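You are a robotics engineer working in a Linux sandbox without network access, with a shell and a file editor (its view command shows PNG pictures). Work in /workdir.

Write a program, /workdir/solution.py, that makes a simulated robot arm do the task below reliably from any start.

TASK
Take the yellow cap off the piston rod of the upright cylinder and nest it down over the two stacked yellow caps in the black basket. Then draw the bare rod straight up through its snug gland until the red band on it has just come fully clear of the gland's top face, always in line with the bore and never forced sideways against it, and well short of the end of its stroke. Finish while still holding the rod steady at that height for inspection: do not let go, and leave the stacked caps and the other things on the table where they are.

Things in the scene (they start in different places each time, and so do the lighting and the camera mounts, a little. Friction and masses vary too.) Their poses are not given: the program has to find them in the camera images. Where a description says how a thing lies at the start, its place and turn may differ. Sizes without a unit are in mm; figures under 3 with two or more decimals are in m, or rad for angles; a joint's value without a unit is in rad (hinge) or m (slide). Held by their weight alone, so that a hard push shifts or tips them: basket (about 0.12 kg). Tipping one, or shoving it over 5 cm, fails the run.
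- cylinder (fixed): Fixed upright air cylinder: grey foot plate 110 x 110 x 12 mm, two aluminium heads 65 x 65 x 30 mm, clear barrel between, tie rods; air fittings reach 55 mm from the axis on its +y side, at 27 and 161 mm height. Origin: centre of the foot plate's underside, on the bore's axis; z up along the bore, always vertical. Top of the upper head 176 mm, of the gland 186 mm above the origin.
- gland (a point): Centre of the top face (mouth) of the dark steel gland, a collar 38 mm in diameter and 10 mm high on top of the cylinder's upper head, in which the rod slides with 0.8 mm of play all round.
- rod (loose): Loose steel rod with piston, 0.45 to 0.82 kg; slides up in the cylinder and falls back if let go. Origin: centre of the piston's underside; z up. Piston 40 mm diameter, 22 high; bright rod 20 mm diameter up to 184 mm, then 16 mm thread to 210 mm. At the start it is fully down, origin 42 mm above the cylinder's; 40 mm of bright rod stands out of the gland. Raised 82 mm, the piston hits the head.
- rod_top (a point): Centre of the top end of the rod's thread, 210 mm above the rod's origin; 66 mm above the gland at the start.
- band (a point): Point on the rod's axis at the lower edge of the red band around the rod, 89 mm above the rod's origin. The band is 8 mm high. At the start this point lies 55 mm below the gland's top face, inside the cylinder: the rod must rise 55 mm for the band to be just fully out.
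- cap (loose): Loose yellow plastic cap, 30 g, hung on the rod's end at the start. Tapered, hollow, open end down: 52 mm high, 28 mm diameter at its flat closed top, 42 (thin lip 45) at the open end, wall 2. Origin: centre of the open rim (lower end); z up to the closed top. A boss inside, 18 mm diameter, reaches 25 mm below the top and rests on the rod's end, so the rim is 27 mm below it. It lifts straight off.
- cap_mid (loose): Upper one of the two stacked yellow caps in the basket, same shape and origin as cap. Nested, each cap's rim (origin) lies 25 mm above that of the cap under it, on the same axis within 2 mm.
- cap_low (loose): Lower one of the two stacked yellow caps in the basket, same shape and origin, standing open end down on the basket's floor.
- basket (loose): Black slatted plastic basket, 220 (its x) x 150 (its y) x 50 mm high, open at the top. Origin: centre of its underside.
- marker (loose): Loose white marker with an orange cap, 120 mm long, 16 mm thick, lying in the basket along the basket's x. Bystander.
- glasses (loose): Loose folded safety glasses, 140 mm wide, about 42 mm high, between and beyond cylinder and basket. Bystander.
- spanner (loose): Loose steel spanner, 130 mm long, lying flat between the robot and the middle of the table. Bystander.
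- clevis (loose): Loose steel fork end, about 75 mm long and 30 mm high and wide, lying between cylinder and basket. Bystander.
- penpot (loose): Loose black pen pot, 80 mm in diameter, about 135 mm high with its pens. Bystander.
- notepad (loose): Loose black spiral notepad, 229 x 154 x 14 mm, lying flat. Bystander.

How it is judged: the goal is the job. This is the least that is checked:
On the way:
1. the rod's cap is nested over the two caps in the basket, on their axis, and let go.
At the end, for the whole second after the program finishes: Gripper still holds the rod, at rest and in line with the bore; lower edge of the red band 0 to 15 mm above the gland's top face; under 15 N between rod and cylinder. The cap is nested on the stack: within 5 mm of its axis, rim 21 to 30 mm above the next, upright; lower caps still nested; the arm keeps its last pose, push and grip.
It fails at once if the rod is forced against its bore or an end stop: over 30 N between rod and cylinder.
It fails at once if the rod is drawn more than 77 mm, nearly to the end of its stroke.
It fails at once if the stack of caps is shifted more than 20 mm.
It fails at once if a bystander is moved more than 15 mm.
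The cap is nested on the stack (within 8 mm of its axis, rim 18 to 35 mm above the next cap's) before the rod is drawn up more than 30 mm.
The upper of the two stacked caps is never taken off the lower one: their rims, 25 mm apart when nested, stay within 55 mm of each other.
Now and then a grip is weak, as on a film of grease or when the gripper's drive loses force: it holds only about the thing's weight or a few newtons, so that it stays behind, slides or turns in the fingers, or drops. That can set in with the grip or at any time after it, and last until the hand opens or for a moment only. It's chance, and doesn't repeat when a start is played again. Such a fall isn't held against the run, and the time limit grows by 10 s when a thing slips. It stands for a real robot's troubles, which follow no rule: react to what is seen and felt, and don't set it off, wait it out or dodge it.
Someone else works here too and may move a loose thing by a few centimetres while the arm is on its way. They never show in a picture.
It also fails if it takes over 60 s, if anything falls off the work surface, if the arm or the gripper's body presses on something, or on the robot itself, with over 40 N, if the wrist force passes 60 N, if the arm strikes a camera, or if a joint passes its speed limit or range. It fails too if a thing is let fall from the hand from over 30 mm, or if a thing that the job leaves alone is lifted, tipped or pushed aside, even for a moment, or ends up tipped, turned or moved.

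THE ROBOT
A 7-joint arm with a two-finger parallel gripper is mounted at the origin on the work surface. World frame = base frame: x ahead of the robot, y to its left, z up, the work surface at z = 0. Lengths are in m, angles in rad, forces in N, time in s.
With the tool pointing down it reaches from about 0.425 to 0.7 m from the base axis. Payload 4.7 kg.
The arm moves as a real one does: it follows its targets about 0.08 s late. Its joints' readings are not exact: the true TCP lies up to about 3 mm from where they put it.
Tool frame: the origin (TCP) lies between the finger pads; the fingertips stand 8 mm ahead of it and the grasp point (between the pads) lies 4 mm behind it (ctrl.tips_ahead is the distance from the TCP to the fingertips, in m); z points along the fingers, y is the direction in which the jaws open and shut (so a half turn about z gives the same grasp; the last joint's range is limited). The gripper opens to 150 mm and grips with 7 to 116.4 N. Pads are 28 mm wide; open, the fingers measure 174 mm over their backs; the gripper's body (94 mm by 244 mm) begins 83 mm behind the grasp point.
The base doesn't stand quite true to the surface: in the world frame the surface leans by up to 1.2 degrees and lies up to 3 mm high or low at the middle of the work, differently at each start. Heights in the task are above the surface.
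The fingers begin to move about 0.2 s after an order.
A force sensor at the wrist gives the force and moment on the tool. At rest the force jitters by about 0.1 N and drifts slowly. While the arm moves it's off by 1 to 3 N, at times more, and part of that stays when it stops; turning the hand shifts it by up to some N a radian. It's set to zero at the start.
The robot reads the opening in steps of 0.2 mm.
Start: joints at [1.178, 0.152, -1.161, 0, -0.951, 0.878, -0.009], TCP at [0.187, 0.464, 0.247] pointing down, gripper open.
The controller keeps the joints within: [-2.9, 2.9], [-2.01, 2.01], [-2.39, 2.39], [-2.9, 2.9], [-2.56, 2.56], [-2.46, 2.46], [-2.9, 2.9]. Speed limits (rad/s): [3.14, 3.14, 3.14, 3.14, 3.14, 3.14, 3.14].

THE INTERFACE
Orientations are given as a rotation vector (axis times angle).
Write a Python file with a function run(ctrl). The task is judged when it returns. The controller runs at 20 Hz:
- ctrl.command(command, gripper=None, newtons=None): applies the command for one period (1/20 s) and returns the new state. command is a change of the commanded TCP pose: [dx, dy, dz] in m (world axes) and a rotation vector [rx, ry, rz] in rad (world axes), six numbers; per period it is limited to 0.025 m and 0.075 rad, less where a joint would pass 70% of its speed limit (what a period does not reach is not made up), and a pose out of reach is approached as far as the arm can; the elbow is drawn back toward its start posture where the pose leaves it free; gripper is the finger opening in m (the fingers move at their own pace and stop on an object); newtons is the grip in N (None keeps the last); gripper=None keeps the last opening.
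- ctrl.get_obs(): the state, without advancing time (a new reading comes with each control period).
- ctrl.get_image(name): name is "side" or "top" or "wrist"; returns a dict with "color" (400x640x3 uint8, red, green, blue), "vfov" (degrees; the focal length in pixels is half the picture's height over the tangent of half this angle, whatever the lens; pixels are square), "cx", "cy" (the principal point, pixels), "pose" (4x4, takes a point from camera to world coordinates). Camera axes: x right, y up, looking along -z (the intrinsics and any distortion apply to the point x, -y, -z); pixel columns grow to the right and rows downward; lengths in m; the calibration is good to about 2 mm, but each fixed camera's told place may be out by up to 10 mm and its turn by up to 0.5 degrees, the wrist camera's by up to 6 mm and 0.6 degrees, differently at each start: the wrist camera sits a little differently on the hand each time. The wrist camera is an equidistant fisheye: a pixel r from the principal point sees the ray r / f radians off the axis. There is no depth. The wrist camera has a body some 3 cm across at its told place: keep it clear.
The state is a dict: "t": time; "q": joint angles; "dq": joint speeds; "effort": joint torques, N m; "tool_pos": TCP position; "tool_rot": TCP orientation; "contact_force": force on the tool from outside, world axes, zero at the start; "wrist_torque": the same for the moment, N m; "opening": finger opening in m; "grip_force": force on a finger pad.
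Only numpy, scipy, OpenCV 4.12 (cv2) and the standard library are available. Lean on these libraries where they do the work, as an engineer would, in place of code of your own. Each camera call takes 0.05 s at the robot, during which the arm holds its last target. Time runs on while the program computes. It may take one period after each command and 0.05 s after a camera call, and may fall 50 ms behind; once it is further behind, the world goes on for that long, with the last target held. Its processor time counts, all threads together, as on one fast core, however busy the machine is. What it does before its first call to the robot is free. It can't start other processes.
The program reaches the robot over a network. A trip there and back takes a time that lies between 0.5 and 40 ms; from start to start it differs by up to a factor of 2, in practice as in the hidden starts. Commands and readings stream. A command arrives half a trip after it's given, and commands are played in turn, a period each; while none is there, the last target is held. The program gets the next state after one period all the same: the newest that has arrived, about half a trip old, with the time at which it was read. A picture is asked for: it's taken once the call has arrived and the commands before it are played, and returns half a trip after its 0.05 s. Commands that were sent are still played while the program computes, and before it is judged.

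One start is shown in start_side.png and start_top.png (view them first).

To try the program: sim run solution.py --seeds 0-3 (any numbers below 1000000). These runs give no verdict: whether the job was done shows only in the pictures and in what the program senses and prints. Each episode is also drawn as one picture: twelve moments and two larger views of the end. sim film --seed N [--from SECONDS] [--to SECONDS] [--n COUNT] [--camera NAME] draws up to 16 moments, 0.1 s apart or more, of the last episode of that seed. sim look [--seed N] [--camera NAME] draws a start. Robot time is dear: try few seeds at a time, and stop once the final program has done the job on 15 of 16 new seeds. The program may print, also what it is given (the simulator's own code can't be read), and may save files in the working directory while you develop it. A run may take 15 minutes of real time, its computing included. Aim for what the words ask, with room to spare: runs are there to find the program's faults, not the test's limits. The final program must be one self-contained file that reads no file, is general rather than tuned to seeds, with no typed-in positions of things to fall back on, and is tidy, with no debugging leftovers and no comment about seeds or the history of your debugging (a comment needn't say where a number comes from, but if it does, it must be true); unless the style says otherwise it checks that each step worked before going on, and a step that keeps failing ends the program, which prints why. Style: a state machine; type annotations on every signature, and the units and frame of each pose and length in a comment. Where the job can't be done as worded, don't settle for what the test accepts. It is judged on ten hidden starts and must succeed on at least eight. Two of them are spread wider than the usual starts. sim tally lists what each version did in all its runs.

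```bash
cd /workdir; ls -la; sim --help; sim run --help; sim look --help; nproc; python3 -V
```

View /workdir/start_side.png

View /workdir/start_top.png

```text
total 728
drwxr-xr-x  3 agent agent   4096 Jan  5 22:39 .
drwxr-xr-x 23 root  root    4096 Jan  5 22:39 ..
drwxr-xr-x  2 agent agent   4096 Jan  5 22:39 pics
-rw-r--r--  1 agent agent 370581 Jan  1  1970 start_side.png
-rw-r--r--  1 agent agent 358539 Jan  1  1970 start_top.png
usage: sim [-h] {run,look,film,tally} ...

positional arguments:
  {run,look,film,tally}

options:
  -h, --help            show this help message and exit
usage: sim run [-h] [--seeds SEEDS] [--film] program

positional arguments:
  program

options:
  -h, --help     show this help message and exit
  --seeds SEEDS
  --film
usage: sim look [-h] [--seed SEED] [--camera CAMERA]

options:
  -h, --help       show this help message and exit
  --seed SEED
  --camera CAMERA
4
Python 3.13.15
```

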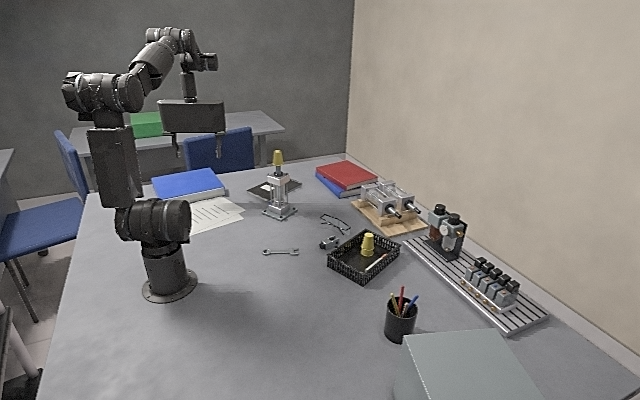

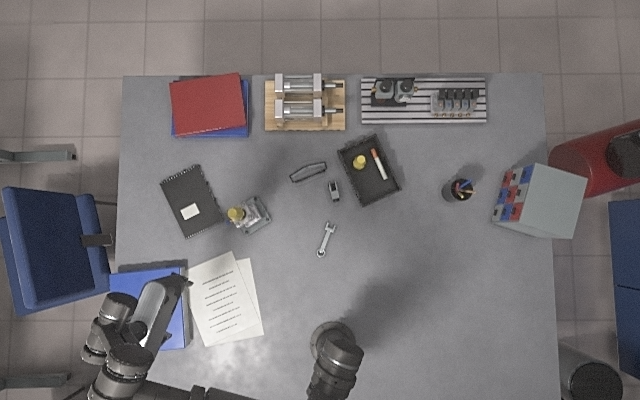

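```bash
cd /workdir; mkdir -p d; cat > probe.py <<'E'
import numpy as np, cv2, pickle, time
def run(ctrl):
    np.set_printoptions(precision=4,suppress=True)
    o=ctrl.get_obs(); print(o, ctrl.tips_ahead, [a for a in dir(ctrl) if not a.startswith('_')])
    D={}
    for n in ('side','top','wrist'):
        im=ctrl.get_image(n); D[n]=im
        print(n,{k:v for k,v in im.items() if k!='color'})
    pickle.dump(D,open('d/probe.pkl','wb'))
    cv2.imwrite('d/w.png',D['wrist']['color'][...,::-1])
E
sim run probe.py --seeds 0; for s in 1 2 3 4 5 6; do sim look --seed $s --camera top; done; ls pics d
```

```text
seed 0: ran (1.56 s)
  peaks (forces smoothed over 0.04 s; joint_speed as a share of its limit): {'wrist_N': 0.06, 'joint_speed': 0.0}
  printed:
    {'t': 0.0, 'q': array([ 1.1793,  0.1584, -1.1609,  0.0045, -0.9561,  0.8754, -0.0093]), 'dq': array([-0.0045, -0.0012, -0.0011, -0.0005,  0.0022,  0.006 ,  0.0006]), 'effort': array([ -0.1435, -29.1032,  34.6617,  -0.9421,   2.7441,   0.2036,
             0.0232]), 'tool_pos': array([0.1842, 0.4635, 0.2426]), 'tool_rot': array([ 1.7549, -2.5936,  0.0024]), 'contact_force': array([0., 0., 0.]), 'wrist_torque': array([-0.0029, -0.0019, -0.0043]), 'grip_force': 0.0, 'opening': 0.149974} 0.008 ['MotionError', 'command', 'get_image', 'get_obs', 'tips_ahead']
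    side {'vfov': 58.663004665868776, 'cx': 317.24349716310013, 'cy': 199.52675163396682, 'pose': array([[ 0.9063,  0.1929, -0.3761,  0.0723],
           [-0.4227,  0.4127, -0.8069, -0.9858],
           [-0.0005,  0.8902,  0.4555,  0.7278],
           [ 0.    ,  0.    ,  0.    ,  1.    ]])}
    top {'vfov': 59.38395234604748, 'cx': 320.65800925478686, 'cy': 196.1184829497512, 'pose': array([[-0.0102,  0.9941, -0.1081,  0.4182],
           [-0.9999, -0.0111, -0.0082,  0.0077],
           [-0.0094,  0.108 ,  0.9941,  1.3   ],
           [ 0.    ,  0.    ,  0.    ,  1.    ]])}
    wrist {'vfov': 61.85723248876997, 'cx': 322.9247135705085, 'cy': 204.61184409027064, 'pose': array([[ 0.9279,  0.3633,  0.0836,  0.2042],
           [-0.3728,  0.9067,  0.1975,  0.5276],
           [-0.0041, -0.2145,  0.9767,  0.4354],
           [ 0.    ,  0.    ,  0.    ,  1.    ]])}
1 run
picture: /workdir/pics/look_1.png
picture: /workdir/pics/look_2.png
picture: /workdir/pics/look_3.png
picture: /workdir/pics/look_4.png
picture: /workdir/pics/look_5.png
picture: /workdir/pics/look_6.png
d:
probe.pkl
w.png

pics:
look_1.png
look_2.png
look_3.png
look_4.png
look_5.png
look_6.png
```

```bash
cd /workdir; python3 -c "
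import cv2,numpy as np
I=[cv2.imread(f'pics/look_{i}.png') for i in range(1,7)];print(I[0].shape)
cv2.imwrite('d/m.png',np.vstack([np.hstack(I[i:i+2]) for i in (0,2,4)]))"
```

View /workdir/d/m.png

View /workdir/d/w.png

```text
(400, 640, 3)
```

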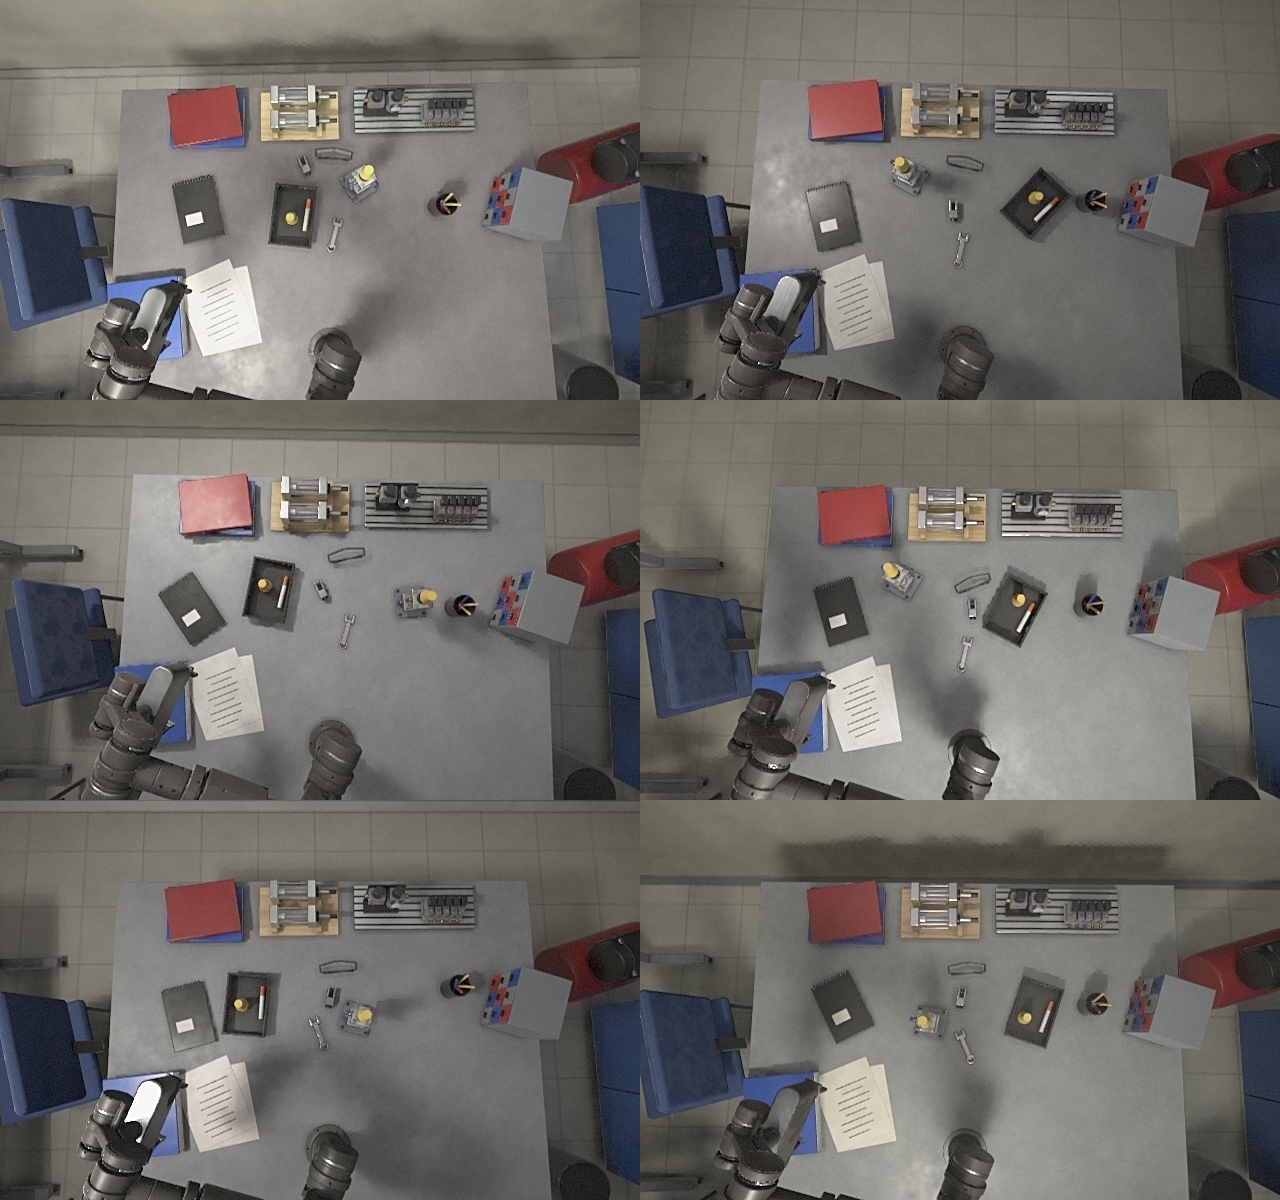

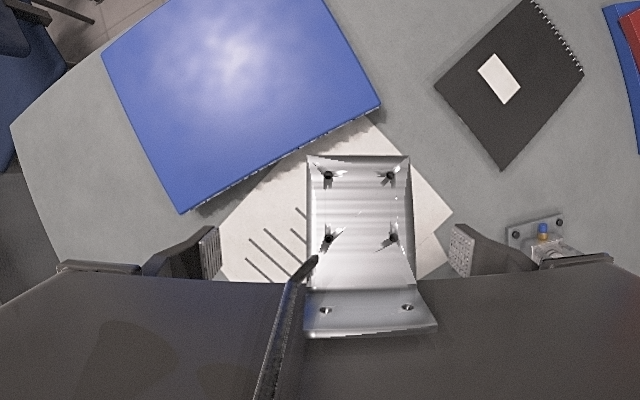

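```bash
cd /workdir; for s in 1 2 3 4 5 6; do cp pics/look_$s.png d/top_$s.png; sim look --seed $s --camera side >/dev/null; cp pics/look_$s.png d/side_$s.png;  sim look --seed $s --camera wrist >/dev/null; cp pics/look_$s.png d/wrist_$s.png; done
python3 -c "
import cv2,numpy as np
for n in ('side','wrist'):
  I=[cv2.imread(f'd/{n}_{i}.png') for i in range(1,7)]
  cv2.imwrite(f'd/m_{n}.png',np.vstack([np.hstack(I[i:i+2]) for i in (0,2,4)]))
for n in ('top','side'):
 for i in range(1,7):
  h=cv2.cvtColor(cv2.imread(f'd/{n}_{i}.png'),cv2.COLOR_BGR2HSV)
  m=cv2.inRange(h,(18,100,70),(36,255,255))
  k,l,s,c=cv2.connectedComponentsWithStats(m)
  print(n,i,[(c[j].round().tolist(),int(s[j,4]),np.median(h[l==j],0).tolist()) for j in range(1,k) if s[j,4]>15])
"
```

View /workdir/d/m_side.png

View /workdir/d/m_wrist.png

```text
top 1 [([366.0, 172.0], 91, [27.0, 113.0, 231.0]), ([292.0, 217.0], 71, [26.0, 114.0, 167.0])]
top 2 [([261.0, 164.0], 100, [22.0, 119.0, 149.5]), ([394.0, 198.0], 114, [23.0, 120.5, 147.5])]
top 3 [([265.0, 185.0], 80, [21.0, 129.5, 105.5]), ([428.0, 196.0], 112, [21.0, 123.0, 194.5])]
top 4 [([331.0, 109.0], 20, [19.0, 101.0, 122.5]), ([251.0, 170.0], 108, [23.0, 122.0, 215.0]), ([378.0, 200.0], 76, [23.0, 119.0, 187.5])]
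top 5 [([242.0, 205.0], 81, [23.0, 120.0, 107.0]), ([364.0, 215.0], 93, [23.0, 116.0, 197.0])]
top 6 [([384.0, 217.0], 71, [23.0, 115.0, 177.0]), ([284.0, 221.0], 81, [23.0, 114.0, 198.0])]
side 1 [([366.0, 172.0], 91, [27.0, 113.0, 231.0]), ([292.0, 217.0], 71, [26.0, 114.0, 167.0])]
side 2 [([261.0, 164.0], 100, [22.0, 119.0, 149.5]), ([394.0, 198.0], 114, [23.0, 120.5, 147.5])]
side 3 [([265.0, 185.0], 80, [21.0, 129.5, 105.5]), ([428.0, 196.0], 112, [21.0, 123.0, 194.5])]
side 4 [([331.0, 109.0], 20, [19.0, 101.0, 122.5]), ([251.0, 170.0], 108, [23.0, 122.0, 215.0]), ([378.0, 200.0], 76, [23.0, 119.0, 187.5])]
side 5 [([242.0, 205.0], 81, [23.0, 120.0, 107.0]), ([364.0, 215.0], 93, [23.0, 116.0, 197.0])]
side 6 [([384.0, 217.0], 71, [23.0, 115.0, 177.0]), ([284.0, 221.0], 81, [23.0, 114.0, 198.0])]
```

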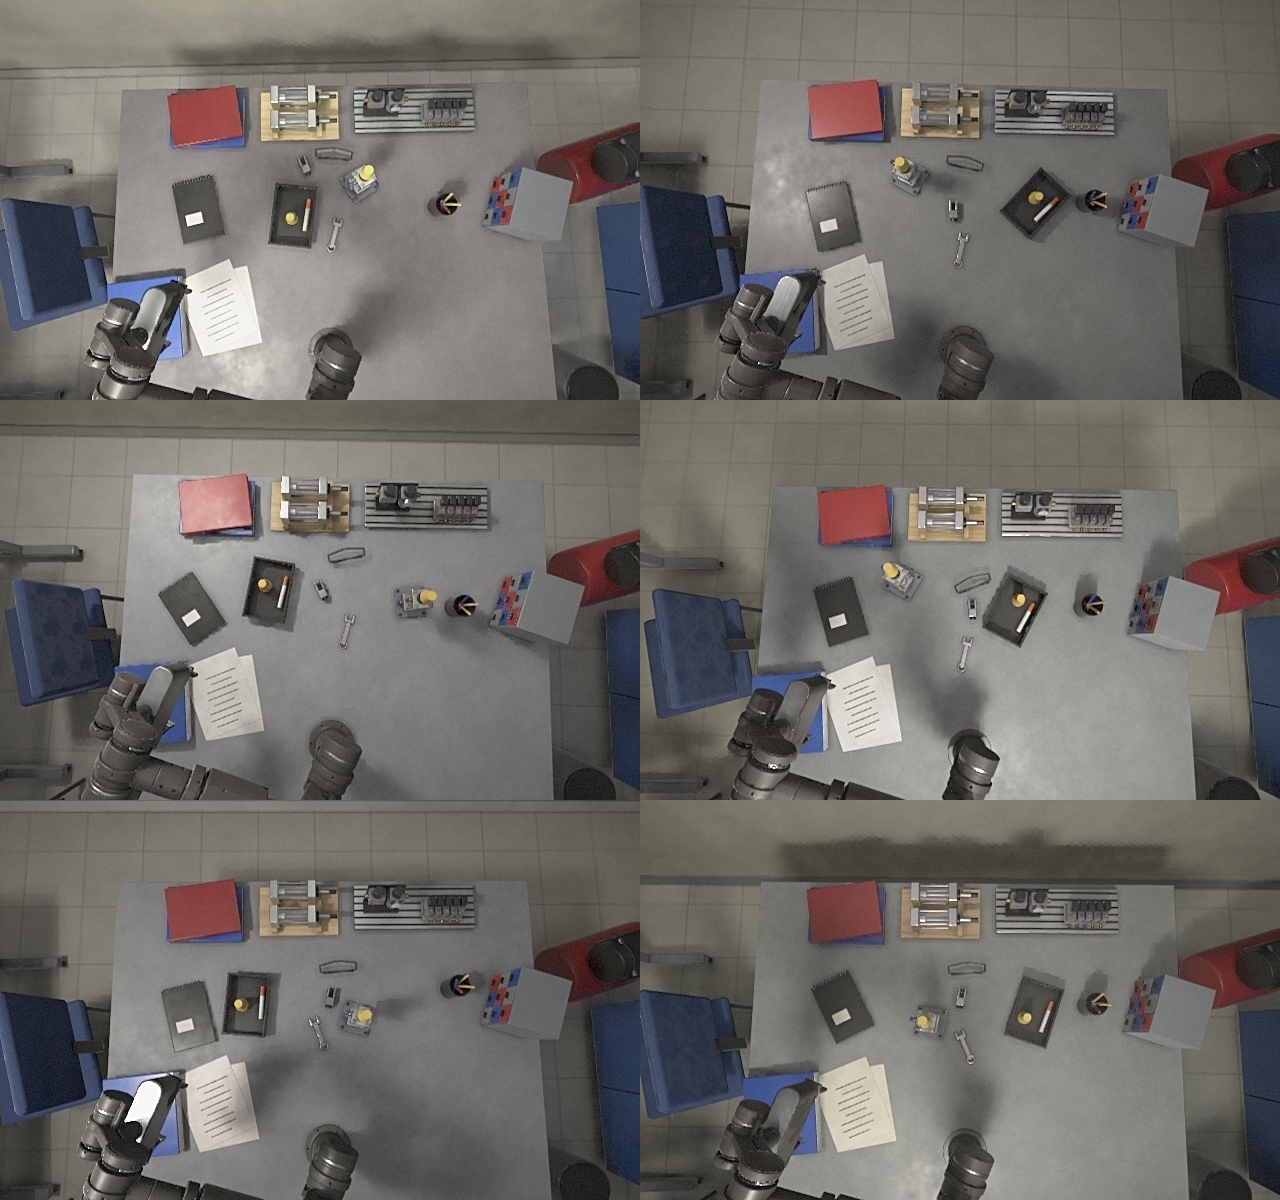

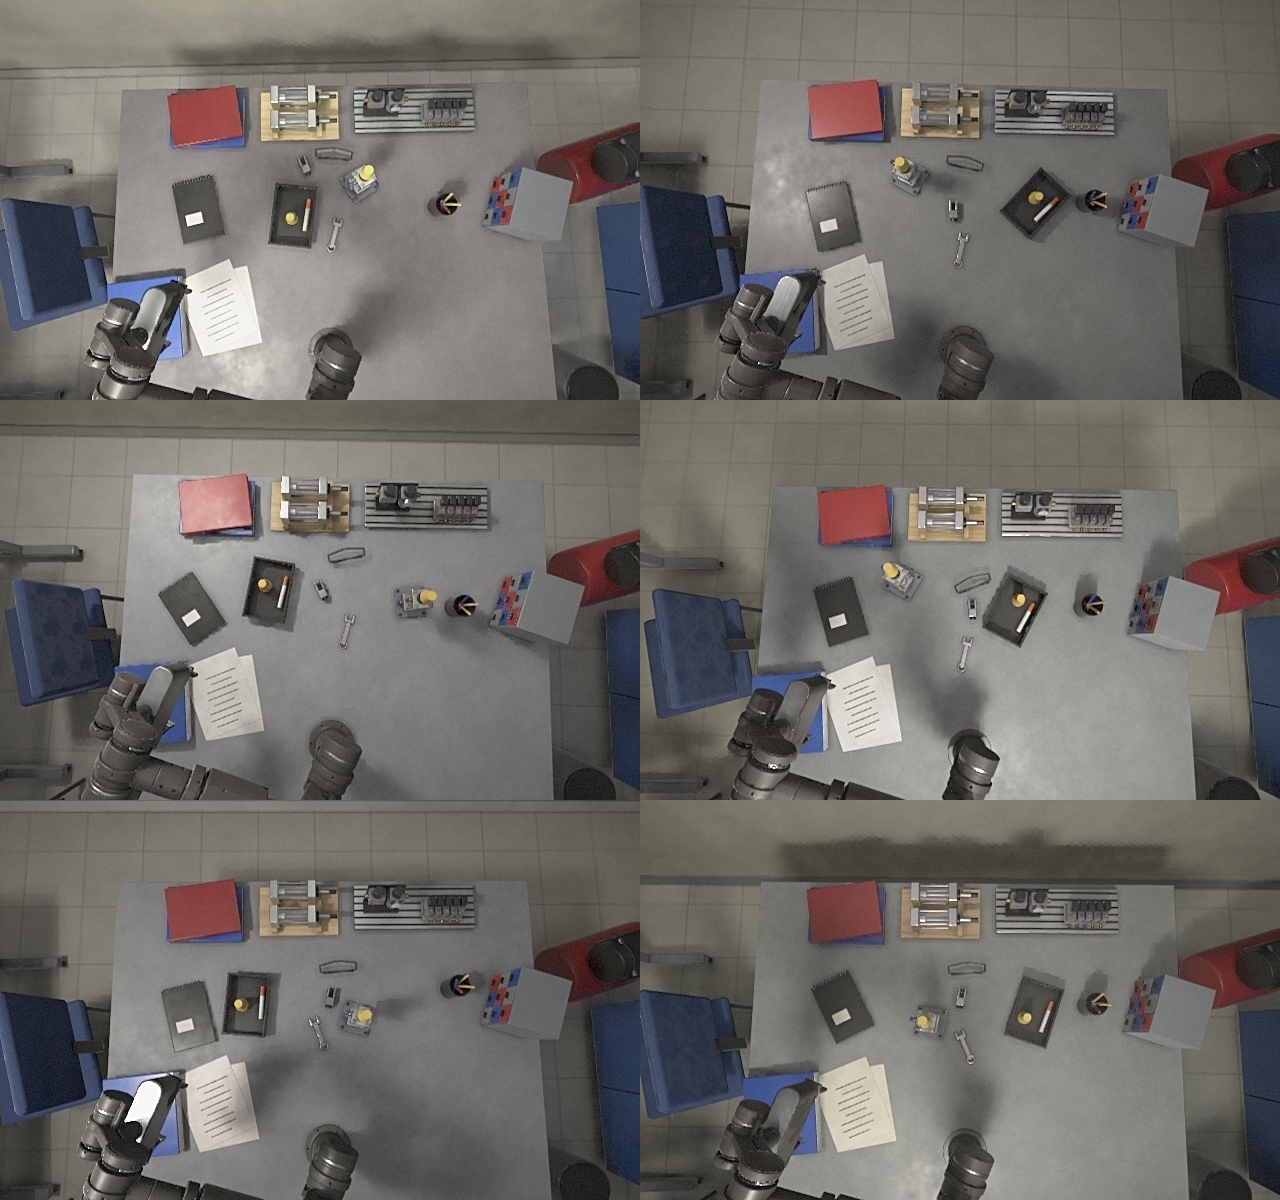

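```bash
cd /workdir; ls pics; python3 -c "
import cv2,numpy as np,glob
for n in ('side','wrist'):
  I=[cv2.imread(f) for f in sorted(glob.glob(f'pics/*{n}*'))]
  cv2.imwrite(f'd/m_{n}.png',np.vstack([np.hstack(I[i:i+2]) for i in (0,2,4)]))
"
```

View /workdir/d/m_side.png

View /workdir/d/m_wrist.png

```text
look_1.png
look_10.png
look_11.png
look_12.png
look_13.png
look_14.png
look_15.png
look_16.png
look_17.png
look_18.png
look_2.png
look_3.png
look_4.png
look_5.png
look_6.png
look_7.png
look_8.png
look_9.png
Traceback (most recent call last):
  File "<string>", line 5, in <module>
    cv2.imwrite(f'd/m_{n}.png',np.vstack([np.hstack(I[i:i+2]) for i in (0,2,4)]))
                                          ~~~~~~~~~^^^^^^^^^^
ValueError: need at least one array to concatenate
```

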